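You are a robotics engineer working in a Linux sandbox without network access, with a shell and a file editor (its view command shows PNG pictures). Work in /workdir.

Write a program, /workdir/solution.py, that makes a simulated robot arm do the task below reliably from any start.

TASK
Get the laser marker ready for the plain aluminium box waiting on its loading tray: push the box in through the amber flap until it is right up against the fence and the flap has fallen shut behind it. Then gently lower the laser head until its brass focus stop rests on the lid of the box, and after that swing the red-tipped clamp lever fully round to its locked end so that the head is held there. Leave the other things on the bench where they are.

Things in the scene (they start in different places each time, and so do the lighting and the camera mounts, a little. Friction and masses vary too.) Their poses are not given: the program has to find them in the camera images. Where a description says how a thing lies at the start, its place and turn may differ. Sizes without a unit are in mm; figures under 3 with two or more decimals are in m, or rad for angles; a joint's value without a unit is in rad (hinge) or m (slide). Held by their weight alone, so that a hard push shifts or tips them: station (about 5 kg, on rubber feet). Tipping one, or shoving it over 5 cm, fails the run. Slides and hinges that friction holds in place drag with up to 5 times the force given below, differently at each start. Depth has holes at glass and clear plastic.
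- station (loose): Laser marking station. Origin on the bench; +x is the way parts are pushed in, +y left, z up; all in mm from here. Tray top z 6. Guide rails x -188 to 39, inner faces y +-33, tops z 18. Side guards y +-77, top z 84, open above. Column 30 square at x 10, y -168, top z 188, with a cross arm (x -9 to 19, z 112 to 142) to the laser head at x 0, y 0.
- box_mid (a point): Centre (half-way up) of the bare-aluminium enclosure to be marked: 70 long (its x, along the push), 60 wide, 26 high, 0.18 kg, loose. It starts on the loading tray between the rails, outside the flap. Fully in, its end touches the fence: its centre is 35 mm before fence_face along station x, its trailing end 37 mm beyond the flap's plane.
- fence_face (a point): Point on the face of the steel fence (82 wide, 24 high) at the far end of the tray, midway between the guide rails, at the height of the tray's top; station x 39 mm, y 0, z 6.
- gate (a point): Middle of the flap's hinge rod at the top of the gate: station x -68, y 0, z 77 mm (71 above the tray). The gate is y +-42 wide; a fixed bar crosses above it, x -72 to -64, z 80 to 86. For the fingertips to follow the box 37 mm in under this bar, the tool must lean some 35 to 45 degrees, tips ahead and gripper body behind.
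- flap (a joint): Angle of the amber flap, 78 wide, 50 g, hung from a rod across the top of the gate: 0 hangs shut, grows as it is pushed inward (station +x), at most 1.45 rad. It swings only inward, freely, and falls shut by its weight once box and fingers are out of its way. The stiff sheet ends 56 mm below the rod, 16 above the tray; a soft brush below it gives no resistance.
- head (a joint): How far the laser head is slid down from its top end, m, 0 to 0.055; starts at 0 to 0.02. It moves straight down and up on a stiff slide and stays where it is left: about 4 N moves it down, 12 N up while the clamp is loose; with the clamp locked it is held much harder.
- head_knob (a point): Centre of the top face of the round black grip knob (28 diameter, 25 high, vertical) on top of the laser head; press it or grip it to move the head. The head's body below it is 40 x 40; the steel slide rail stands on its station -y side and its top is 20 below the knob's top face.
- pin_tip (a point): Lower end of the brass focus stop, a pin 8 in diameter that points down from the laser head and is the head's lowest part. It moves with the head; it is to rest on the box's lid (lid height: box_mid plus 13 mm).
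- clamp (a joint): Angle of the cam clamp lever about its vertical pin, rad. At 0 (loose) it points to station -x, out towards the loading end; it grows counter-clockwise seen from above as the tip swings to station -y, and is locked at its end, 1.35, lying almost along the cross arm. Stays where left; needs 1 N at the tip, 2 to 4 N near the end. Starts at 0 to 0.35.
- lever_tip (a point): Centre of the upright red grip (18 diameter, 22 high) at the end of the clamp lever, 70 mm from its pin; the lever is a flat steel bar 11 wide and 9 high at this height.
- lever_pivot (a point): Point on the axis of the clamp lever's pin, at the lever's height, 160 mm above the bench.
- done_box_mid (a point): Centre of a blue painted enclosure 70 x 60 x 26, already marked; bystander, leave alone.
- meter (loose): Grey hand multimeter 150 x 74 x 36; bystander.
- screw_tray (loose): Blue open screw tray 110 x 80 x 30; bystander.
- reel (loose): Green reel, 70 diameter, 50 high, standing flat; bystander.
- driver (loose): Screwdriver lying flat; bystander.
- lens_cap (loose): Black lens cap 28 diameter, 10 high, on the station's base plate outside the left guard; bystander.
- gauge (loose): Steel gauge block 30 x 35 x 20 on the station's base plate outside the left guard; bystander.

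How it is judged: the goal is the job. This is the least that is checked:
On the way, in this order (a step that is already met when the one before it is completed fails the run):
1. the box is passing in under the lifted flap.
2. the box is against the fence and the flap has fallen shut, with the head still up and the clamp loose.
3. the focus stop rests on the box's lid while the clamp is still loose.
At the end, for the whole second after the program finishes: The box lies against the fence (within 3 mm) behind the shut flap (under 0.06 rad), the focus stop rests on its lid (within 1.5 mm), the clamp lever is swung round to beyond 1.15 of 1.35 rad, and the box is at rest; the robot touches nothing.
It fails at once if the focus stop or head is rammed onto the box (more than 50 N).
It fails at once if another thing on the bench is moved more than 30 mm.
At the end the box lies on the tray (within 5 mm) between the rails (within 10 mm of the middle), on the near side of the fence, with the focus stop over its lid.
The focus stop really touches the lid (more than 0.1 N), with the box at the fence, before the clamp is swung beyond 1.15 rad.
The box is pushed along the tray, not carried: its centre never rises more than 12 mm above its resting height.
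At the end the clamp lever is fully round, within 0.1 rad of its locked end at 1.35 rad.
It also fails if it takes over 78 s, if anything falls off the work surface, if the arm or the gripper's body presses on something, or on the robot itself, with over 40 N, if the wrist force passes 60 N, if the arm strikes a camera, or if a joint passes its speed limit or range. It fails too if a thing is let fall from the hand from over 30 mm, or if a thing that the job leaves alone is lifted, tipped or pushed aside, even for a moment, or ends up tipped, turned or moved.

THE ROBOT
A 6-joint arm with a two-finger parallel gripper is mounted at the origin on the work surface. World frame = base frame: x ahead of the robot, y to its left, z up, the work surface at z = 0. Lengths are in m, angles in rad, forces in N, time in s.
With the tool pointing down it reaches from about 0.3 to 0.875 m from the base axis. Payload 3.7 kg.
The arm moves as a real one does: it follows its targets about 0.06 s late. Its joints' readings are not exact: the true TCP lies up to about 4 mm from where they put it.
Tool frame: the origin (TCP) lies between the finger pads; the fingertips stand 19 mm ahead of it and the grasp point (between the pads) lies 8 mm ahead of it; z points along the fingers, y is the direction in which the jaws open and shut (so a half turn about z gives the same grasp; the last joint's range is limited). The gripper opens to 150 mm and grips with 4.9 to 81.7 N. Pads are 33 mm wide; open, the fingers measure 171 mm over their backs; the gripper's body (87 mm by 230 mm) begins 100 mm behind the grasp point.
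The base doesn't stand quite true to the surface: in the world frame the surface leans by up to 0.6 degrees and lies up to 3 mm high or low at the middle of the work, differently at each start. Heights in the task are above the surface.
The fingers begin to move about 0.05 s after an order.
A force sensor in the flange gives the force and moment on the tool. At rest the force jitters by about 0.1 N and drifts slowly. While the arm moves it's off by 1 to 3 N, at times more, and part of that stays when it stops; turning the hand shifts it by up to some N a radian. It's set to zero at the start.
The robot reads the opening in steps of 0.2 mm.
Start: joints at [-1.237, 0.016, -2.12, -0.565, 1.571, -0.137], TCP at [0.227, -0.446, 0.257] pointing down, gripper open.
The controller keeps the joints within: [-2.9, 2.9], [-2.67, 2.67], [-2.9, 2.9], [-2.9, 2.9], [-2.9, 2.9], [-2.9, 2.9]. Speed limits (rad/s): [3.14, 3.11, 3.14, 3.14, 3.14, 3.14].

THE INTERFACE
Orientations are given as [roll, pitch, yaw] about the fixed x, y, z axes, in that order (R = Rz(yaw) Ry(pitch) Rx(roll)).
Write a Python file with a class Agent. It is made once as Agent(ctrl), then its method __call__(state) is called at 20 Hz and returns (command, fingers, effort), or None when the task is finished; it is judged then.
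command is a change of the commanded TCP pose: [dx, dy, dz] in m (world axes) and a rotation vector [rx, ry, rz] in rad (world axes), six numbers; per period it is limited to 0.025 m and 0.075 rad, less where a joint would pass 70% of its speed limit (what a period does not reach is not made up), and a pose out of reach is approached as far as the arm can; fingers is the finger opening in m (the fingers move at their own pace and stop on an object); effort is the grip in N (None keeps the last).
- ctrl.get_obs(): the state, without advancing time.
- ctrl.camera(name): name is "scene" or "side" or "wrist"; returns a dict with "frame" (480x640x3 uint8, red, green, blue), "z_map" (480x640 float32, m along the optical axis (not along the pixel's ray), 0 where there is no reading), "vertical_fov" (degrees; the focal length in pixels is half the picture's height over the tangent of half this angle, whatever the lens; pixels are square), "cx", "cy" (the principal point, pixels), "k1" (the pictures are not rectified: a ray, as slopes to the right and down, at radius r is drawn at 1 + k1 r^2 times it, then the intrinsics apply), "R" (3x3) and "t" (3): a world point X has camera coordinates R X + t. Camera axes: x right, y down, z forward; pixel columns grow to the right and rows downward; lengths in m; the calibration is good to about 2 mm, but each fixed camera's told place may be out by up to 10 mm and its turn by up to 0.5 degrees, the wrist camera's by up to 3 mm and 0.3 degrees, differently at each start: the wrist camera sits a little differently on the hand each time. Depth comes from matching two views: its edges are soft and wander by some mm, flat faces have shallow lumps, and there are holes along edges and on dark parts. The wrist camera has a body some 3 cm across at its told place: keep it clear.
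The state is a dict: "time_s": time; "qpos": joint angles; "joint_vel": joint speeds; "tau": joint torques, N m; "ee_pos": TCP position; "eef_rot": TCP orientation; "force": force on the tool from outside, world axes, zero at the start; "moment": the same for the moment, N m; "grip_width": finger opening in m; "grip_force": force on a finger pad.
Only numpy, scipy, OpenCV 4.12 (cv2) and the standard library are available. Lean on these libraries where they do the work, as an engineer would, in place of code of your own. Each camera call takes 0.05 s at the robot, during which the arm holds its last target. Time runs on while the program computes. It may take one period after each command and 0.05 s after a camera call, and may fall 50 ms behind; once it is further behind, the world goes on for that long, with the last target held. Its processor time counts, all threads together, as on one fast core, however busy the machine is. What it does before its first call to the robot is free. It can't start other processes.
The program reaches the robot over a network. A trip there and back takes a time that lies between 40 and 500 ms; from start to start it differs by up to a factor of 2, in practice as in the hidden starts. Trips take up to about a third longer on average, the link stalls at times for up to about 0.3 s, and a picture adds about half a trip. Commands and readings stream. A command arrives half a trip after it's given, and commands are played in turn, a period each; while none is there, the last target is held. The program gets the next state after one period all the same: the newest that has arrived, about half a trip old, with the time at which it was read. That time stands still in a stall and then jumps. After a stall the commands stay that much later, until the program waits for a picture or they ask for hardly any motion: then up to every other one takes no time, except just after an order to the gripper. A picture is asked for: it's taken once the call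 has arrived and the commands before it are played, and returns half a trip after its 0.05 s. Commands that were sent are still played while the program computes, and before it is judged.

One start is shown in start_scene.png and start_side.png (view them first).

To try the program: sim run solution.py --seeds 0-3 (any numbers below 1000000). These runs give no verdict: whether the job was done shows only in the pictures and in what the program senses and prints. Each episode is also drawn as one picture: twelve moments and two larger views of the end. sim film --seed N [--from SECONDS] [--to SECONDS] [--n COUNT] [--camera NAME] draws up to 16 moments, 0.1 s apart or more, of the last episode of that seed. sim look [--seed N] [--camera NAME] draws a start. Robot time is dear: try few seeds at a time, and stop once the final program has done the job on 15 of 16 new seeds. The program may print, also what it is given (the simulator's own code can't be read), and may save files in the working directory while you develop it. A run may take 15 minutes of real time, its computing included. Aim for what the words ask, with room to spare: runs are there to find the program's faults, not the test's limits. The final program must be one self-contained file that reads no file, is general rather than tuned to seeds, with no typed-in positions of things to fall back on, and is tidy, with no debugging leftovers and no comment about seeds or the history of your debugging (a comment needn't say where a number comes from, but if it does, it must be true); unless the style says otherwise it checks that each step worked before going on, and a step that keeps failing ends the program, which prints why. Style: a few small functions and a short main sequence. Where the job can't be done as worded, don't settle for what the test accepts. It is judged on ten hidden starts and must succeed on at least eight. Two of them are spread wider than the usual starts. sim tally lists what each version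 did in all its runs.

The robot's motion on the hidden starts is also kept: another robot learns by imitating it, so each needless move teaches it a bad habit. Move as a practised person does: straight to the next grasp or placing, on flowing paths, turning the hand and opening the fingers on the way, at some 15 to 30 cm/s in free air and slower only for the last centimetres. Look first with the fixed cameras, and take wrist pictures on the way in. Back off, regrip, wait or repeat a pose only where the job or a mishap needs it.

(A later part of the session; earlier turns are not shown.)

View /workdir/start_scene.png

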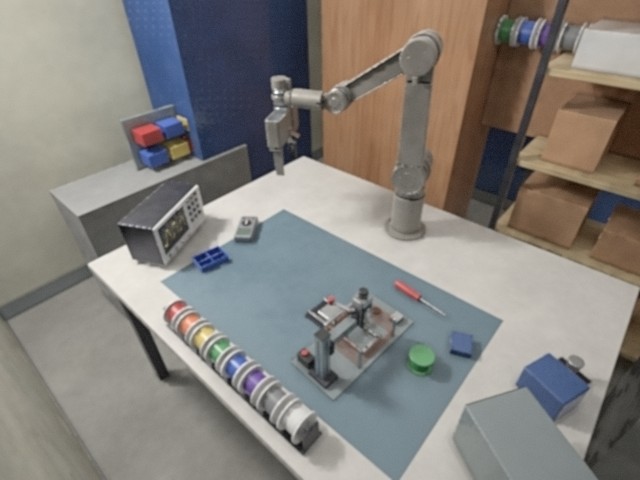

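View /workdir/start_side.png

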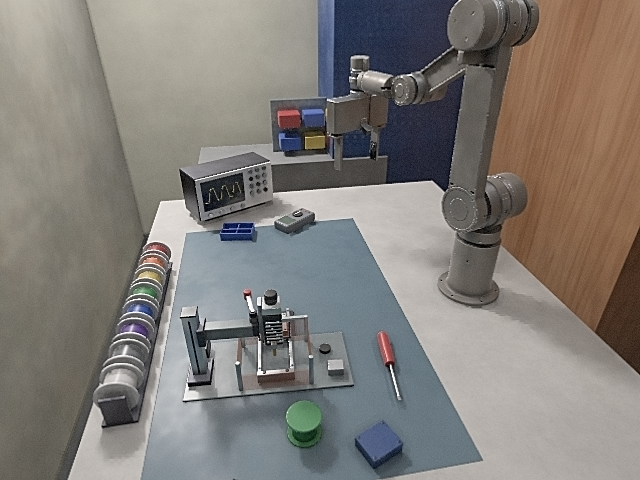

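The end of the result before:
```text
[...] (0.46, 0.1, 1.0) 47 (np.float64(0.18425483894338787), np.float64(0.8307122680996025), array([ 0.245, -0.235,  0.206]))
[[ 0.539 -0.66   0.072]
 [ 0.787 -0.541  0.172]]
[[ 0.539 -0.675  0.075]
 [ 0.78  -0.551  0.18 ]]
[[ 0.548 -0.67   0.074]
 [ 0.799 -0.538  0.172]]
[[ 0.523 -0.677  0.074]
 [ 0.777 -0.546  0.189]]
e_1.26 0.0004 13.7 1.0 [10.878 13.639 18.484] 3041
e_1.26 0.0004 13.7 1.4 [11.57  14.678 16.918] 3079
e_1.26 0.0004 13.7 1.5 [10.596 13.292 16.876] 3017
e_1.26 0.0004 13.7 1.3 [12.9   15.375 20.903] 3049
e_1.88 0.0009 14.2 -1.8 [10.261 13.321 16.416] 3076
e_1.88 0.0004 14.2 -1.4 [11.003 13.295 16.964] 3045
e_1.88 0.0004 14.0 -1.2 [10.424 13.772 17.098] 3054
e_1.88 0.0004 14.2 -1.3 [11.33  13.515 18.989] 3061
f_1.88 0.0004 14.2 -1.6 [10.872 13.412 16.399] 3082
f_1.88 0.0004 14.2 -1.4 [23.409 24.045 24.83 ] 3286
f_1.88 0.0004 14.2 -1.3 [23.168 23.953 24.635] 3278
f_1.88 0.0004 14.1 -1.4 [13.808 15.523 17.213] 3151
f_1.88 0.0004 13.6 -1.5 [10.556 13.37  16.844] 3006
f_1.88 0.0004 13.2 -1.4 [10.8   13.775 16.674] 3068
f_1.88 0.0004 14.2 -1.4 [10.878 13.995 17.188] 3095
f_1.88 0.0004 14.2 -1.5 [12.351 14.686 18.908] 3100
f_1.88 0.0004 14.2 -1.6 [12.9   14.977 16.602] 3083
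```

```bash
cd /workdir; cat > solution.py <<'E'
"""Ready the laser marker: push the box to the fence, lower the head onto it, lock the clamp.

All three steps are pushes with the shut fingers. The cameras say where a push should end and
the force sensor says when it has. A pose is (x, y, z, lean, yaw) in the world frame; a
waypoint is a pose followed by the speed allowed there.
"""
import cv2
import numpy as np
from scipy import ndimage
from scipy.interpolate import BPoly
from scipy.optimize import least_squares
from scipy.spatial.transform import Rotation

PERIOD = 0.05
TRAVEL, ACCELERATION = 0.28, 0.6
TURN_RADIUS = 0.22              # counts the hand's turning as path length
GRIP = 20.0
TRIES = 3

# Fingers, in the tool frame.
TIP_AHEAD, PAD_HALF_WIDTH, SHUT_HALF_THICKNESS = 0.019, 0.0165, 0.0107
TIP_IN_DEPTH_MAP = 0.0153       # depth edges are soft, so the pads look shorter than they are

# Station, in its own frame.
TRAY_END, FLAP_X, BOX_REAR_HOME, LID_Z = -0.188, -0.068, -0.031, 0.032
SKIM_Z = 0.0093                 # the fingers' lowest edge: over the tray, yet under the gate
LEAN_AT_BOX, LEAN_AT_GATE = np.radians([36, 47])
KNOB_DOWN_Z, HEAD_STROKE = 0.1835, 0.055
PIVOT, LEVER_LENGTH, LEVER_GRIP_RADIUS, LOCKED = np.array([0, -0.0385, 0.16]), 0.07, 0.009, 1.35
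SOLIDS = np.array([             # x, y and z ranges, mm
    [-400, 300, -400, 400, -50, 0],         # bench
    [-88, 82, -200, 170, -50, 6],           # base plate
    [-188, -88, -52, 52, -50, 6],           # loading tray
    [-188, 39, 33, 41, 0, 18],              # guide rails
    [-188, 39, -41, -33, 0, 18],
    [39, 51, -41, 41, 0, 30],               # fence
    [-72, -64, -80, 80, 80, 86],            # gate bar, hinge and posts
    [-71, -65, -39, 39, 74, 80],
    [-71, -65, 73, 79, 0, 86],
    [-71, -65, -79, -73, 0, 86],
    [-78, -28, -182, -155, 0, 40],          # stop-button housing
    [-24, 46, -191, -145, 0, 19],           # column foot, column, carriage and cross arm
    [-5, 25, -183, -153, 0, 188],
    [-15, 28, -156, -141, 106, 149],
    [-9, 19, -153, -28, 112, 142],
    [-20, 20, -28, 20, 85, 185],            # laser head
]) / 1000


class Failure(Exception):
    """The job cannot go on."""


# ---------------------------------------------------------------- perception

def point_cloud(shot, stride, max_jump=np.inf):
    """World points of a depth picture, without those on depth edges higher than max_jump."""
    depth = shot["z_map"]
    jump = cv2.morphologyEx(depth, cv2.MORPH_GRADIENT, np.ones((3, 3)))
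    rows, cols = stride * np.array(np.nonzero(((depth > 0) & (jump < max_jump))[::stride, ::stride]))
    focal = depth.shape[0] / 2 / np.tan(np.radians(shot["vertical_fov"]) / 2)
    intrinsics = np.array([[focal, 0, shot["cx"]], [0, focal, shot["cy"]], [0, 0, 1]])
    pixels = np.c_[cols, rows].astype(float)[:, None]
    rays = cv2.undistortPoints(pixels, intrinsics, np.array([shot["k1"], 0, 0, 0]))[:, 0]
    return (np.c_[rays, np.ones(len(rays))] * depth[rows, cols, None] - shot["t"]) @ shot["R"]


def within(points, x=(-np.inf, np.inf), y=(-np.inf, np.inf), z=(-np.inf, np.inf)):
    low, high = np.transpose([x, y, z])
    return points[((points > low) & (points < high)).all(axis=1)]


def thin(points, count):
    return points[::max(1, len(points) // count)]


def to_station(points, station):
    """A station pose is its origin followed by its roll, pitch and yaw."""
    return (points - station[:3]) @ Rotation.from_euler("xyz", station[3:]).as_matrix()


def misfit(station, points):
    """Signed distance of world points from the station's surface."""
    centre, half = (SOLIDS[:, 1::2] + SOLIDS[:, ::2]) / 2, (SOLIDS[:, 1::2] - SOLIDS[:, ::2]) / 2
    gap = np.abs(to_station(points, station).T[:, None] - centre.T[..., None]) - half.T[..., None]
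    outside = np.sqrt((np.maximum(gap, 0) ** 2).sum(axis=0))
    return (outside + np.minimum(gap.max(axis=0), 0)).min(axis=0)


def robust_fit(residual, guess, scale):
    return least_squares(residual, guess, loss="cauchy", f_scale=scale, x_scale="jac",
                         ftol=1e-3, max_nfev=12).x


def above_bench(shot):
    """The points in the arm's reach, with their heights measured from the bench."""
    points = within(point_cloud(shot, 2), z=(-0.04, 0.25))
    points = points[np.abs(np.hypot(points[:, 0], points[:, 1]) - 0.6) < 0.35]
    low = thin(within(points, z=(-0.04, 0.04)), 500)
    plane = robust_fit(lambda p: low[:, :2] @ p[:2] + p[2] - low[:, 2], np.zeros(3), 0.003)
    points[:, 2] -= points[:, :2] @ plane[:2] + plane[2]
    return points


def find_station(shots):
    """Rough station pose: of all tall things, either way round, the best match to its gantry."""
    points = np.vstack([above_bench(shot) for shot in shots])
    tall = within(points, z=(0.12, 0.24))
    cells = tuple(((tall[:, :2] + 1) / 0.015).astype(int).T)
    counts = np.zeros((134, 134))
    np.add.at(counts, cells, 1)
    labels = ndimage.label(counts >= 2, np.ones((3, 3)))[0][cells]
    best, best_score = None, 0.5
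    for label in np.flatnonzero(np.bincount(labels)[1:] > 100) + 1:
        thing = tall[labels == label, :2]
        middle = thing.mean(axis=0)
        axis = np.linalg.svd(thing - middle, full_matrices=False)[2][0]
        near = points[np.linalg.norm(points[:, :2] - middle, axis=1) < 0.14]
        near = thin(within(near, z=(0.05, 0.24)), 300)
        for left in (axis, -axis):
            guess = [*(middle + 0.075 * left), np.arctan2(-left[0], left[1])]
            x, y, yaw = robust_fit(lambda p: misfit(np.r_[p[:2], 0, 0, 0, p[2]], near), guess, 0.006)
            station = np.array([x, y, 0, 0, 0, yaw])
            score = np.mean(np.abs(misfit(station, near)) < 0.01)
            if score > best_score:
                best, best_score = station, score
    if best is None:
        raise Failure("the station is not to be seen on the bench")
    return best


def refine_station(points, station):
    """Station pose fitted to a wrist view, leaving out the box's lane and the moving parts."""
    view = within(to_station(points, station), x=(-0.3, 0.08), y=(-0.2, 0.09), z=(-0.03, 0.15))
    if len(view) < 1000:
        raise Failure("the wrist camera does not see the station")
    floor = np.percentile(view[:, 2], 25)
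    raised = view[:, 2] > floor + 0.012
    lid = (np.abs(view[:, 1]) < 0.05) & (np.abs(view[:, 2] - floor - LID_Z) < 0.008)
    sample = np.vstack([thin(view[raised & ~lid], 500), thin(view[~raised], 300)])
    sample = Rotation.from_euler("xyz", station[3:]).apply(sample) + station[:3]
    station = station + [0, 0, floor, 0, 0, 0]
    for scale in (0.005, 0.0012):
        station = robust_fit(lambda p: misfit(p, sample), station, scale)
    if np.mean(np.abs(misfit(station, sample)) < 0.003) < 0.6:
        raise Failure("the wrist view does not match the station")
    return station


def camera_error(shot, state):
    """How far, in the tool frame, the wrist camera shows the open fingers from where they are."""
    turn = Rotation.from_euler("xyz", state["eef_rot"]).as_matrix()
    points = (point_cloud(shot, 1) - state["ee_pos"]) @ turn
    seen = []
    for side in (1, -1):
        finger = within(points * [1, side, 1], x=(-0.025, 0.025), y=(0.065, 0.095), z=(-0.08, 0.035))
        pad_y = np.median(within(finger, x=(-0.008, 0.008), z=(-0.035, 0.005))[:, 1])
        edge = within(finger, y=(pad_y + 0.003, pad_y + 0.008), z=(-0.08, 0))
        pad = within(finger, x=(-0.01, 0.01), y=(pad_y - 0.002, pad_y + 0.002))
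        seen.append([np.median(edge[:, 0]), side * pad_y, np.percentile(pad[:, 2], 99)])
    return np.mean(seen, axis=0) - [PAD_HALF_WIDTH, 0, TIP_IN_DEPTH_MAP]


def box_rear(view):
    """Station x of the box's trailing end; the end of the tray if its lid is not in sight."""
    lid = within(view, x=(-0.21, 0.03), y=(-0.025, 0.025), z=(LID_Z - 0.004, LID_Z + 0.004))
    return np.percentile(lid[:, 0], 2) if len(lid) > 30 else TRAY_END


def flap_shut(view):
    """From above, a lifted flap would hide the strip of tray just behind the box."""
    return len(within(view, x=(-0.048, -0.038), y=(-0.025, 0.025), z=(0, 0.012))) > 20


def lever_angle(view):
    offset = within(view, y=(-0.13, -0.026), z=(0.153, 0.178)) - PIVOT
    offset = offset[np.abs(np.hypot(offset[:, 0], offset[:, 1]) - LEVER_LENGTH) < 0.02]
    if len(offset) < 10:
        raise Failure("the clamp lever is not to be seen")
    return np.median(np.arctan2(-offset[:, 1], -offset[:, 0]))


# ---------------------------------------------------------------- paths

def hand_rotation(pose):
    """Fingers down, their tips leaning towards the yaw direction, the wrist camera behind them."""
    return Rotation.from_euler("ZY", [pose[4], np.pi - pose[3]])


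def curve(*waypoints):
    """Bezier curve from the first waypoint to the last, drawn towards those between."""
    return BPoly(np.array(waypoints)[:, None], [0, 1])(np.linspace(0, 1, 40))


def speed_limits(path):
    """Length along a path and the speed allowed on it, braking in time and stopping at its end."""
    steps = np.diff(path[:, :5], axis=0) * [1, 1, 1, TURN_RADIUS, TURN_RADIUS]
    length = np.r_[0, np.cumsum(np.linalg.norm(steps, axis=1))]
    energy = np.r_[path[:-1, 5], 0] ** 2 + 2 * ACCELERATION * length
    braking = np.minimum.accumulate(energy[::-1])[::-1] - 2 * ACCELERATION * length
    return length, np.sqrt(np.maximum(braking, 0.002 ** 2))


def blocked(states, direction):
    """Has the force against the motion risen sharply while the hand hardly moved?"""
    now = states[-1]
    before = next((s for s in reversed(states) if np.linalg.norm(s["ee_pos"] - now["ee_pos"]) > 0.0012), now)
    return (before["force"] - now["force"]) @ direction > 4.5


# ---------------------------------------------------------------- the robot

class Agent:
    def __init__(self, ctrl):
        self.ctrl = ctrl
        self.states = []
        self.job = self.run()

    def __call__(self, state):
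        self.states.append(state)
        try:
            return next(self.job, None)
        except Failure as reason:
            print("Stopped:", reason)
            return None

    def at(self, position, speed, lean=0.0, turn=0.0):
        """Waypoint from a TCP position and a hand attitude in the station's frame."""
        world = Rotation.from_euler("xyz", self.station[3:]).apply(position) + self.station[:3]
        yaw = self.pose[4] + np.angle(np.exp(1j * (self.station[5] + turn - self.pose[4])))
        return np.r_[world, lean, yaw, speed]

    def here(self, speed, rise=0.0):
        return np.r_[self.pose, speed] + [0, 0, rise, 0, 0, 0]

    def skimming(self, x, speed, lean, rise=0.0):
        """Waypoint with the fingers' leading edge at station x and their lowest just over the tray."""
        sin, cos = np.sin(lean), np.cos(lean)
        return self.at([x - TIP_AHEAD * sin - PAD_HALF_WIDTH * cos, 0,
                        SKIM_Z + TIP_AHEAD * cos + PAD_HALF_WIDTH * sin + rise], speed, lean)

    def behind_lever(self, angle, speed, rise=0.0):
        """Waypoint with the back of a finger against the red grip of a lever at this angle."""
        offset = [-LEVER_LENGTH, LEVER_GRIP_RADIUS + SHUT_HALF_THICKNESS, TIP_AHEAD - 0.003 + rise]
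        return self.at(PIVOT + Rotation.from_euler("z", angle).apply(offset), speed, turn=angle)

    def command(self, pose):
        turn = hand_rotation(pose) * hand_rotation(self.pose).inv()
        change = np.r_[pose[:3] - self.pose[:3], turn.as_rotvec()]
        self.pose = pose
        return change, 0.0, GRIP

    def follow(self, *curves, feel=0.0, max_force=np.inf, give=0.0):
        """Run along the curves; returns True if a hard stop was felt in their last `feel` metres.

        A push also ends beyond max_force. `give` (m/s per N) lets the hand yield sideways.
        """
        path = np.vstack(curves)
        length, limit = speed_limits(path)
        free_force, slip = self.states[-1]["force"], np.zeros(3)
        done = speed = 0.0
        while done < length[-1]:
            state = self.states[-1]
            force = state["force"] - free_force
            feeling = done > length[-1] - feel
            direction = path[-1, :3] - path[-2, :3]
            direction /= np.linalg.norm(direction)
            if feeling and blocked(self.states, direction):
                return True
            if np.linalg.norm(force) > max_force:
                return False
            if not feeling or state["time_s"] > self.states[-2]["time_s"]:  # never feel on blind
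                allowed = np.interp(done + speed * PERIOD / 2, length, limit)
                speed = min(speed + ACCELERATION * PERIOD, allowed)
                done += speed * PERIOD
                slip += give * PERIOD * (force - force @ direction * direction)
            pose = np.array([np.interp(done, length, column) for column in path[:, :5].T])
            yield self.command(pose + np.r_[slip, 0, 0])
        return False

    def look(self):
        """Update the station's pose from a wrist picture; returns the view in the station's frame."""
        hand = hand_rotation(self.pose)
        points = point_cloud(self.ctrl.camera("wrist"), 2, max_jump=0.008) - hand.apply(self.camera_error)
        points = points[(points - self.pose[:3]) @ hand.apply([0, 0, 1]) > TIP_AHEAD + 0.015]
        self.station = refine_station(points, self.station)
        return to_station(points, self.station)

    def survey(self):
        state = self.states[-1]
        back = -Rotation.from_euler("xyz", state["eef_rot"]).apply([1, 0, 0])
        self.pose = np.r_[state["ee_pos"], 0, np.arctan2(back[1], back[0])]
        self.station = find_station([self.ctrl.camera("scene"), self.ctrl.camera("side")])
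        self.camera_error = camera_error(self.ctrl.camera("wrist"), state)

    def push_box(self):
        """Push the box to the fence and come up over the head; returns the view from there."""
        for _ in range(TRIES):
            yield from self.follow(curve(self.here(TRAVEL), self.at([-0.225, 0, 0.125], TRAVEL, LEAN_AT_BOX)))
            start = min(box_rear(self.look()), FLAP_X - 0.03) - 0.006
            at_box = self.skimming(start, 0.06, LEAN_AT_BOX)
            at_gate = self.skimming(FLAP_X - 0.012, 0.11, LEAN_AT_GATE)
            near_fence = self.skimming(BOX_REAR_HOME - 0.018, 0.07, LEAN_AT_GATE)
            feeling = self.skimming(BOX_REAR_HOME - 0.002, 0.008, LEAN_AT_GATE)
            at_fence = yield from self.follow(
                curve(self.here(0.2), self.skimming(start - 0.02, 0.15, LEAN_AT_BOX, rise=0.02),
                      self.skimming(start - 0.02, 0.08, LEAN_AT_BOX), at_box),
                curve(at_box, at_gate), curve(at_gate, near_fence), curve(near_fence, feeling),
                curve(feeling, self.skimming(BOX_REAR_HOME + 0.01, 0.008, LEAN_AT_GATE)),
                feel=0.014, max_force=25)
            outside = self.skimming(FLAP_X - 0.025, 0.2, LEAN_AT_GATE, rise=0.022)
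            yield from self.follow(
                curve(self.here(0.15), outside),
                curve(outside, self.skimming(FLAP_X - 0.075, TRAVEL, LEAN_AT_GATE, rise=0.04),
                      self.at([-0.13, 0, 0.23], TRAVEL, lean=0.2), self.at([-0.04, 0, 0.27], TRAVEL)))
            view = self.look()
            if at_fence and box_rear(view) > BOX_REAR_HOME - 0.003 and flap_shut(view):
                return view
        raise Failure("the box is not against the fence with the flap shut behind it")

    def lower_head(self):
        """Press the knob down until the focus stop is felt to land on the lid."""
        landed_z = KNOB_DOWN_Z + TIP_AHEAD
        top = self.at([0, 0, landed_z + HEAD_STROKE], 0.08)
        near = self.at([0, 0, landed_z + 0.018], 0.045)
        feeling = self.at([0, 0, landed_z + 0.002], 0.003)
        for _ in range(TRIES):
            landed = yield from self.follow(
                curve(self.here(0.15), top + [0, 0, 0.012, 0, 0, 0], top), curve(top, near),
                curve(near, feeling), curve(feeling, self.at([0, 0, landed_z - 0.007], 0.003)),
                feel=0.012, max_force=42, give=0.0002)
            if landed and abs(to_station(self.states[-1]["ee_pos"], self.station)[2] - landed_z) < 0.004:
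                return
        raise Failure("the focus stop did not land at the height of the lid")

    def lock_clamp(self, angle):
        """Sweep the lever round to its end stop, then draw back and look at it."""
        for _ in range(TRIES):
            start = min(angle, LOCKED - 0.15) - 0.08
            angles = np.linspace(start, LOCKED + 0.2, 120)
            speeds = np.interp(angles, [start, start + 0.2, LOCKED - 0.4, LOCKED - 0.02], [0.06, 0.13, 0.13, 0.009])
            sweep = np.array([self.behind_lever(a, v) for a, v in zip(angles, speeds)])
            yield from self.follow(
                curve(self.here(0.15), self.here(0.2, rise=0.03), self.behind_lever(start - 0.15, 0.2, rise=0.05),
                      self.behind_lever(start - 0.2, 0.1), sweep[0]),
                sweep, feel=0.26 * np.hypot(LEVER_LENGTH, TURN_RADIUS), max_force=35)
            yield from self.follow(curve(self.here(0.1), self.behind_lever(LOCKED - 0.15, 0.15),
                                         self.at([-0.04, -0.065, 0.235], 0.2, turn=LOCKED)))
            angle = lever_angle(self.look())
            if angle > LOCKED - 0.06:
                return
        raise Failure(f"the clamp lever stays at {angle:.2f} rad")

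    def run(self):
        self.survey()
        view = yield from self.push_box()
        angle = lever_angle(view)
        yield from self.lower_head()
        yield from self.lock_clamp(angle)
        print("Done: box at the fence, flap shut, head down, clamp locked.")
E
cat > v.py <<'E'
from solution import *
import pickle,time
np.set_printoptions(precision=1,suppress=True)
E=[]
for i in range(8):
    d=pickle.load(open(f'data/s{i}.pkl','rb')); t=time.time(); s=find_station([d['scene'],d['side']]); t1=time.time(); e=camera_error(d['wrist'],d['st']); E.append(e)
    print(round(t1-t,2),round(time.time()-t1,2),s*1e3,e*1e3)
rng=np.random.default_rng(0)
for n,i in(('e_1.26',0),('e_1.88',1),('f_1.88',1)):
    D=pickle.load(open(f'data/{n}.pkl','rb')); x=D['x']
    for c,st,_ in D['v']:
      t=time.time();hand=Rotation.from_euler('xyz',st['eef_rot']); P=point_cloud(c,2,.008)-hand.apply(E[i]); P=P[(P-st['ee_pos'])@hand.apply([0,0,1])>.034]
      r=[]
      for k in range(8):
        try: r.append(refine_station(P,np.r_[x[:2]+rng.uniform(-.015,.015,2),0,0,0,x[2]+rng.uniform(-.07,.07)]))
        except Failure as e: print(e)
      if not r: continue
      s=np.median(r,0); v=to_station(P,s)
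      try: a=round(lever_angle(v),2)
      except Failure: a=None
      print(n,round((time.time()-t)/8,2),s*1e3,np.ptp(r,axis=0)*1e3,round(box_rear(v)*1e3,1),flap_shut(v),a)
E
OMP_NUM_THREADS=1 python3 v.py
```

```text
0.19 0.11 [ 536.4   97.5    0.     0.     0.  1255.8] [-3.   0.7 -2.4]
0.16 0.07 [ 506.3  191.8    0.     0.     0.  1867.5] [-2.5 -2.1 -1.2]
0.17 0.06 [ 601.   -26.7    0.     0.     0.  1310.6] [-3.4  0.3 -0.3]
0.16 0.06 [ 612.2  -17.6    0.     0.     0.  1624. ] [-1.5 -0.3 -2.2]
0.17 0.07 [ 550.7  -40.3    0.     0.     0.  1302.9] [-0.7 -0.1  0.8]
0.15 0.08 [ 532.9  159.5    0.     0.     0.  1443.8] [ 0.8  0.5 -0.2]
0.16 0.07 [ 504.    88.2    0.     0.     0.  1484. ] [-1.5  0.7 -2.7]
0.18 0.08 [ 597.9  165.     0.     0.     0.  1394.5] [-1.7 -1.  -1.8]
e_1.26 0.08 [ 541.8   94.4    4.2   -6.1   -5.8 1258.1] [0.7 0.2 0.2 1.5 0.7 1.6] -149.4 False 0.28
the wrist view does not match the station
e_1.26 0.07 [ 541.4   94.8    4.4   -5.    -5.5 1253.8] [0.5 0.2 0.1 1.1 0.5 3.2] -150.2 False None
e_1.26 0.11 [ 540.2   92.7    4.9   -4.4   -6.6 1257.6] [ 5.8 22.8  0.5  1.6  2.4 55.9] -148.3 False None
the wrist view does not match the station
e_1.26 0.13 [ 541.4   93.6    4.6   -4.1   -3.8 1254.5] [ 1.8  2.4  0.2  0.7  1.  18. ] -150.2 False None
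the wrist view does not match the station
e_1.26 0.09 [ 541.1   95.4    4.4   -4.9   -7.  1254.1] [  2.8  12.2   0.2   1.3   0.7 116.9] -150.7 False 0.29
e_1.26 0.09 [ 542.    96.2    3.9   -6.7   -7.  1249.7] [0.4 0.4 0.2 1.3 0.9 3.5] -150.1 True 0.32
e_1.26 0.1 [ 542.    94.3    3.8   -6.5   -8.  1246.8] [0.1 0.4 0.1 1.2 1.7 2.7] -149.2 True 0.34
e_1.26 0.08 [ 542.2   99.3    3.8   -2.7  -10.7 1244.3] [0.6 1.2 0.1 1.3 1.  9.8] -151.1 False 0.36
e_1.88 0.08 [ 502.6  192.2    0.6    2.5   -1.  1864.1] [0.7 0.3 0.2 1.8 1.1 0.7] -160.4 False 0.14
e_1.88 0.07 [ 502.5  192.     1.1    3.9   -1.5 1863. ] [0.2 0.2 0.3 1.1 1.6 2.5] -162.0 False 0.14
e_1.88 0.09 [ 502.5  187.5    1.6    5.    -2.8 1863.4] [  8.3   8.4   0.6   1.5   2.7 142.5] -157.7 False None
the wrist view does not match the station
the wrist view does not match the station
e_1.88 0.13 [ 503.3  190.4    1.3    4.5   -1.  1867. ] [ 0.   3.7  0.3  0.9  1.2 21.2] -160.6 False None
e_1.88 0.08 [ 503.   192.7    0.8    3.2   -2.2 1862.2] [0.4 0.3 0.1 1.  1.  1.9] -161.2 False 0.14
e_1.88 0.08 [ 502.6  194.4    0.3    2.6   -2.4 1849.8] [0.2 0.8 0.3 1.3 0.9 3.8] -161.0 True 0.16
e_1.88 0.08 [ 503.4  193.5    0.2    2.4   -3.3 1859.1] [ 1.   3.2  0.2  1.2  1.1 11.1] -159.3 True 0.16
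e_1.88 0.09 [ 501.8  196.2    0.3    4.2   -3.2 1847.3] [0.6 1.1 0.1 1.1 1.2 6.4] -162.0 True 0.19
f_1.88 0.09 [ 502.4  189.4    1.4    4.8   -1.9 1863. ] [  9.1   8.6   0.9   3.1   2.9 134.2] -159.8 False None
f_1.88 0.08 [ 501.5  194.5    0.8   -0.5   -1.9 1847.4] [ 13.4  56.2   0.2   1.    1.9 374.5] -188.0 False None
the wrist view does not match the station
f_1.88 0.12 [ 502.6  190.8    0.8    0.6   -1.5 1866.8] [  7.6   1.3   0.1   4.6   3.  115.6] -188.0 False None
f_1.88 0.09 [ 502.9  191.4    1.     3.6   -0.3 1863.3] [0.2 0.3 0.3 1.5 1.8 1.5] -188.0 False None
f_1.88 0.07 [ 502.5  192.3    0.8    3.    -1.9 1862.6] [0.3 0.2 0.2 1.4 1.  0.5] -22.4 False 0.13
f_1.88 0.08 [ 502.5  192.3    0.5    2.8   -2.6 1863. ] [0.2 0.4 0.1 0.7 0.4 3.6] -29.6 True 0.16
f_1.88 0.06 [ 502.6  192.8    0.4    2.6   -2.5 1863.6] [0.2 0.4 0.2 1.2 1.1 6. ] -29.7 True 0.15
f_1.88 0.08 [ 503.6  196.6    0.4    1.5   -2.1 1860.9] [0.7 1.  0.3 2.1 1.  6.2] -188.0 True None
f_1.88 0.08 [ 503.5  196.1    0.4    1.7   -2.3 1860.4] [0.4 1.  0.1 1.1 0.8 4.8] -188.0 True 1.37
```

```bash
cd /workdir; python3 - <<'E'
s=open('solution.py').read()
a=s.index('def misfit'); b=s.index('def robust_fit')
s=s[:a]+'''def misfit(station, points, box_x=BOX_REAR_HOME):
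    """Signed distance of world points from the station, with the box's trailing end at box_x."""
    solids = np.vstack([SOLIDS, [box_x, box_x + BOX_LENGTH, -0.032, 0.032, 0, LID_Z]]).T[..., None]
    local = to_station(points, station).T[:, None]
    gap = np.maximum(solids[::2] - local, local - solids[1::2])
    outside = np.sqrt((np.maximum(gap, 0) ** 2).sum(axis=0))
    return (outside + np.minimum(gap.max(axis=0), 0)).min(axis=0)


'''+s[b:]
a=s.index('def refine_station'); b=s.index('def camera_error')
s=s[:a]+'''def refine_station(points, station):
    """Station pose fitted to a wrist view, leaving out the lever and the top of the head."""
    view = within(to_station(points, station), x=(-0.3, 0.08), y=(-0.2, 0.09), z=(-0.03, 0.15))
    if len(view) < 1000:
        raise Failure("the wrist camera does not see the station")
    floor = [0, 0, np.percentile(view[:, 2], 25)]
    raised = view[:, 2] > floor[2] + 0.012
    sample = np.vstack([thin(view[raised], 600), thin(view[~raised], 300)])
    sample = Rotation.from_euler("xyz", station[3:]).apply(sample) + station[:3]
    fit = np.r_[station[:3] + floor, station[3:], box_rear(view - floor)]
    for scale in (0.01, 0.0012):
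        fit = robust_fit(lambda p: misfit(p[:6], sample, p[6]), fit, scale)
    if np.mean(np.abs(misfit(fit[:6], sample, fit[6])) < 0.003) < 0.75:
        raise Failure("the wrist view does not match the station")
    return fit[:6]


'''+s[b:]
s=s.replace("TRAY_END, FLAP_X, BOX_REAR_HOME, LID_Z = -0.188, -0.068, -0.031, 0.032","TRAY_END, FLAP_X = -0.188, -0.068\nBOX_LENGTH, BOX_REAR_HOME, LID_Z = 0.07, -0.031, 0.032")
s=s.replace('''def robust_fit(residual, guess, scale):
    return least_squares(residual, guess, loss="cauchy", f_scale=scale, x_scale="jac",
                         ftol=1e-3, max_nfev=12).x''','''def robust_fit(residual, guess, scale):
    return least_squares(residual, guess, loss="soft_l1", f_scale=scale, ftol=1e-3, max_nfev=15).x''')
open('solution.py','w').write(s)
E
sed -i 's/round(box_rear(v)\*1e3,1)/round(np.mean(abs(misfit(s,P[(v[:,2]>.012)\&(v[:,2]<.15)\&(v[:,1]>-.2)\&(v[:,1]<.09)\&(v[:,0]<.08)\&(v[:,0]>-.3)],box_rear(v)))<.003),2),&/' v.py
OMP_NUM_THREADS=1 python3 v.py; sed -i 's/soft_l1/cauchy/' solution.py;OMP_NUM_THREADS=1 python3 v.py
```

```text
0.2 0.13 [ 537.    96.3    0.     0.     0.  1262.6] [-3.   0.7 -2.4]
0.19 0.06 [ 508.   192.     0.     0.     0.  1868.7] [-2.5 -2.1 -1.2]
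0.21 0.06 [ 601.3  -26.6    0.     0.     0.  1306.4] [-3.4  0.3 -0.3]
0.19 0.06 [ 614.6  -18.1    0.     0.     0.  1626.7] [-1.5 -0.3 -2.2]
0.17 0.06 [ 553.4  -41.5    0.     0.     0.  1304.9] [-0.7 -0.1  0.8]
0.2 0.06 [ 535.6  158.9    0.     0.     0.  1437.9] [ 0.8  0.5 -0.2]
0.18 0.06 [ 505.5   87.2    0.     0.     0.  1485.9] [-1.5  0.7 -2.7]
0.21 0.06 [ 598.3  164.2    0.     0.     0.  1396.6] [-1.7 -1.  -1.8]
e_1.26 0.12 [ 541.5   94.6    4.4   -4.8   -6.8 1258.5] [0.8 0.4 0.5 2.8 2.3 1.1] 0.95 -149.4 False 0.28
e_1.26 0.09 [ 541.3   94.8    4.8   -4.1   -7.  1254.2] [0.4 0.2 0.1 1.9 0.5 1.2] 0.95 -150.1 False None
e_1.26 0.13 [ 541.1   94.3    5.    -4.7   -6.8 1257.5] [ 2.2  3.5  0.3  0.8  1.6 23.8] 0.97 -150.2 False None
e_1.26 0.16 [ 541.3   93.7    4.3   -6.5   -3.4 1254.6] [ 1.3  2.1  0.1  0.5  1.  15.1] 0.96 -150.2 False None
e_1.26 0.11 [ 541.    95.2    4.5   -5.    -7.7 1257.1] [0.6 0.4 0.3 1.9 2.  2.2] 0.98 -150.4 False 0.29
e_1.26 0.11 [ 541.6   95.9    4.    -6.    -7.4 1250.9] [0.7 0.7 0.3 1.8 1.1 6.9] 0.97 -149.8 True 0.32
e_1.26 0.12 [ 541.6   94.3    3.9   -6.    -8.3 1250.2] [ 0.4  1.8  0.3  2.   2.2 11.6] 0.97 -149.0 True 0.34
e_1.26 0.13 [ 541.5   99.4    4.    -2.   -11.4 1250. ] [0.6 0.5 0.1 1.1 0.8 4.3] 0.95 -150.8 True 0.36
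e_1.88 0.12 [ 502.4  192.1    0.8    3.    -1.5 1864.2] [0.9 0.3 0.2 1.4 1.1 1.1] 0.95 -160.3 False 0.14
e_1.88 0.1 [ 502.5  192.2    1.3    4.6   -2.7 1862.7] [0.4 0.3 0.4 1.9 1.9 1.7] 0.95 -162.1 False 0.14
e_1.88 0.16 [ 502.3  191.6    1.4    4.4   -2.4 1863.3] [0.2 0.6 0.2 1.1 1.1 3.5] 0.97 -161.8 False None
e_1.88 0.19 [ 503.2  191.1    0.9    2.2    0.1 1862.8] [ 0.1  3.8  0.2  0.7  0.9 22. ] 0.96 -161.3 False None
e_1.88 0.1 [ 503.   192.7    0.9    3.1   -2.7 1862.8] [0.4 0.3 0.2 0.9 0.8 1.4] 0.98 -161.1 False 0.14
e_1.88 0.1 [ 502.7  194.6    0.5    2.4   -3.1 1849.2] [0.7 0.5 0.2 2.  0.5 5.7] 0.97 -161.1 True 0.16
e_1.88 0.13 [ 502.8  195.4    0.2    1.7   -3.6 1855.3] [1.2 3.1 0.1 0.9 1.2 7.3] 0.97 -161.2 True 0.16
e_1.88 0.13 [ 500.5  195.3    0.4    4.3   -3.5 1858.4] [0.7 1.2 0.1 0.7 1.  9.8] 0.96 -161.4 True 0.21
f_1.88 0.13 [ 502.4  191.7    1.5    4.4   -2.2 1861.9] [ 0.4  4.2  0.4  1.6  1.7 25.4] 0.97 -162.0 False None
the wrist view does not match the station
the wrist view does not match the station
the wrist view does not match the station
f_1.88 0.12 [ 501.4  194.4    0.9    0.1   -3.3 1848. ] [0.3 0.8 0.  0.1 0.1 5.2] 0.98 -188.0 False None
the wrist view does not match the station
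the wrist view does not match the station
the wrist view does not match the station
f_1.88 0.17 [ 502.6  190.7    1.2    3.1   -1.6 1866.9] [0.  0.1 0.2 1.1 1.4 0.7] 0.94 -188.0 False None
f_1.88 0.21 [ 502.7  191.5    1.5    4.3   -2.8 1863.8] [ 0.3  3.   1.4  4.2  7.4 19.1] 0.92 -188.0 False None
f_1.88 0.12 [ 502.5  192.2    1.     3.1   -2.7 1863.3] [0.4 0.1 0.6 2.7 2.2 2.2] 0.97 -22.4 False 0.14
f_1.88 0.11 [ 502.4  192.2    0.6    2.8   -3.1 1864. ] [0.2 0.2 0.1 1.  0.4 1.6] 0.97 -29.5 True 0.16
f_1.88 0.13 [ 502.6  193.5    0.4    2.4   -3.  1858.6] [0.2 0.6 0.1 0.8 1.1 5.2] 0.96 -30.4 True 0.15
f_1.88 0.22 [ 504.5  198.8    0.3    0.5   -2.1 1850.1] [ 1.3  2.8  0.4  3.   1.7 14.3] 0.94 -188.0 True None
f_1.88 0.13 [ 504.1  198.5    0.5    1.9   -2.3 1848.1] [0.6 1.6 0.2 1.5 0.7 7. ] 0.94 -188.0 True 1.36
0.21 0.1 [ 536.3   97.5    0.     0.     0.  1255.7] [-3.   0.7 -2.4]
0.18 0.07 [ 506.3  191.8    0.     0.     0.  1867.5] [-2.5 -2.1 -1.2]
0.22 0.07 [ 601.   -26.7    0.     0.     0.  1310.6] [-3.4  0.3 -0.3]
0.27 0.06 [ 611.9  -17.6    0.     0.     0.  1624.6] [-1.5 -0.3 -2.2]
0.17 0.06 [ 550.7  -40.3    0.     0.     0.  1302.9] [-0.7 -0.1  0.8]
0.17 0.06 [ 533.1  159.5    0.     0.     0.  1443.9] [ 0.8  0.5 -0.2]
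0.18 0.06 [ 504.1   88.2    0.     0.     0.  1484.1] [-1.5  0.7 -2.7]
0.19 0.07 [ 597.3  165.     0.     0.     0.  1394.9] [-1.7 -1.  -1.8]
the wrist view does not match the station
e_1.26 0.12 [ 541.7   94.5    4.2   -6.    -6.1 1258.2] [0.5 0.1 0.2 1.4 1.2 1.4] 0.95 -149.4 False 0.28
the wrist view does not match the station
e_1.26 0.1 [ 541.3   94.7    4.6   -4.2   -6.  1254.3] [0.3 0.3 0.1 1.3 0.5 1.6] 0.95 -150.1 False None
e_1.26 0.14 [ 540.1   92.7    4.9   -4.4   -5.9 1257.8] [ 6.5 23.6  0.3  1.1  1.6 50.9] 0.95 -148.4 False None
the wrist view does not match the station
e_1.26 0.24 [ 541.4   93.6    4.1   -5.7   -2.1 1254.2] [0.2 0.2 0.1 0.4 1.  1.2] 0.95 -150.2 False None
e_1.26 0.2 [ 541.1   94.8    4.3   -5.5   -6.8 1258.8] [1.  0.5 0.2 1.2 1.1 3.3] 0.98 -150.1 False 0.29
e_1.26 0.11 [ 541.7   95.8    4.    -5.7   -7.1 1250.5] [1.1 2.6 0.2 0.9 0.8 8.4] 0.97 -149.6 True 0.32
e_1.26 0.12 [ 541.7   93.6    3.8   -5.8   -8.2 1246.6] [ 0.4  1.4  0.2  1.5  1.9 10. ] 0.97 -148.5 True 0.34
e_1.26 0.14 [ 541.7   98.8    3.9   -1.9  -11.1 1246.7] [0.3 0.7 0.1 1.1 0.9 3.6] 0.95 -150.3 True 0.36
e_1.88 0.11 [ 502.8  192.3    0.7    2.9   -1.  1863.9] [0.8 0.3 0.1 1.6 1.  0.8] 0.95 -160.4 False 0.13
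e_1.88 0.1 [ 502.5  192.     1.     3.9   -1.4 1863.1] [0.4 0.2 0.2 1.1 1.1 1.8] 0.95 -162.1 False 0.14
e_1.88 0.14 [ 502.4  191.6    1.3    4.3   -1.9 1863.5] [ 0.3  4.5  0.2  0.9  1.3 27. ] 0.97 -161.7 False None
e_1.88 0.17 [ 503.3  191.     0.8    3.     1.  1862.5] [0.  0.9 0.1 0.4 1.1 5.5] 0.96 -161.3 False None
e_1.88 0.09 [ 503.1  192.9    0.9    3.2   -2.4 1861.6] [0.3 0.4 0.2 0.7 1.  1.6] 0.98 -161.3 False 0.14
e_1.88 0.12 [ 502.7  194.4    0.4    2.8   -2.9 1850. ] [0.6 1.2 0.1 1.7 0.7 4.8] 0.97 -161.0 True 0.15
e_1.88 0.12 [ 503.2  193.8    0.2    2.    -3.6 1854.1] [ 1.   2.9  0.2  1.1  1.4 11.1] 0.97 -159.5 True 0.17
e_1.88 0.13 [ 501.5  195.2    0.4    4.4   -3.4 1852.2] [0.4 1.4 0.1 0.9 1.  6.7] 0.96 -161.2 True 0.2
f_1.88 0.11 [ 502.4  191.7    1.3    4.4   -1.3 1861.8] [0.5 0.6 0.3 1.3 1.7 4. ] 0.97 -162.1 False None
the wrist view does not match the station
the wrist view does not match the station
the wrist view does not match the station
the wrist view does not match the station
f_1.88 0.16 [ 501.4  194.7    0.8   -0.7   -2.1 1846.1] [0.4 0.9 0.1 0.9 3.6 6.6] 0.98 -188.0 False None
the wrist view does not match the station
the wrist view does not match the station
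the wrist view does not match the station
the wrist view does not match the station
f_1.88 0.19 [ 502.6  190.8    0.8    0.8   -1.7 1866.5] [0.  0.1 0.1 0.5 1.3 0.3] 0.94 -188.0 False None
f_1.88 0.2 [ 502.9  191.4    1.     3.5   -0.2 1863.9] [0.1 0.2 0.2 1.  1.7 2.4] 0.92 -188.0 False None
f_1.88 0.14 [ 502.5  192.3    0.9    3.1   -2.2 1863.1] [0.1 0.2 0.2 1.3 1.2 0.7] 0.97 -22.4 False 0.13
f_1.88 0.11 [ 502.5  192.4    0.5    3.    -2.9 1863.4] [0.1 0.2 0.  0.7 0.4 3. ] 0.97 -29.7 True 0.16
f_1.88 0.11 [ 502.5  193.4    0.4    2.8   -2.7 1858.2] [0.2 0.5 0.1 0.9 1.1 5.7] 0.96 -30.3 True 0.15
f_1.88 0.13 [ 503.6  196.9    0.2    0.7   -1.9 1859.4] [0.3 0.6 0.3 2.4 1.7 3. ] 0.94 -188.0 True None
f_1.88 0.15 [ 503.6  197.     0.4    1.9   -2.3 1855.9] [0.3 2.  0.1 1.1 0.8 8.9] 0.94 -188.0 True 1.36
```

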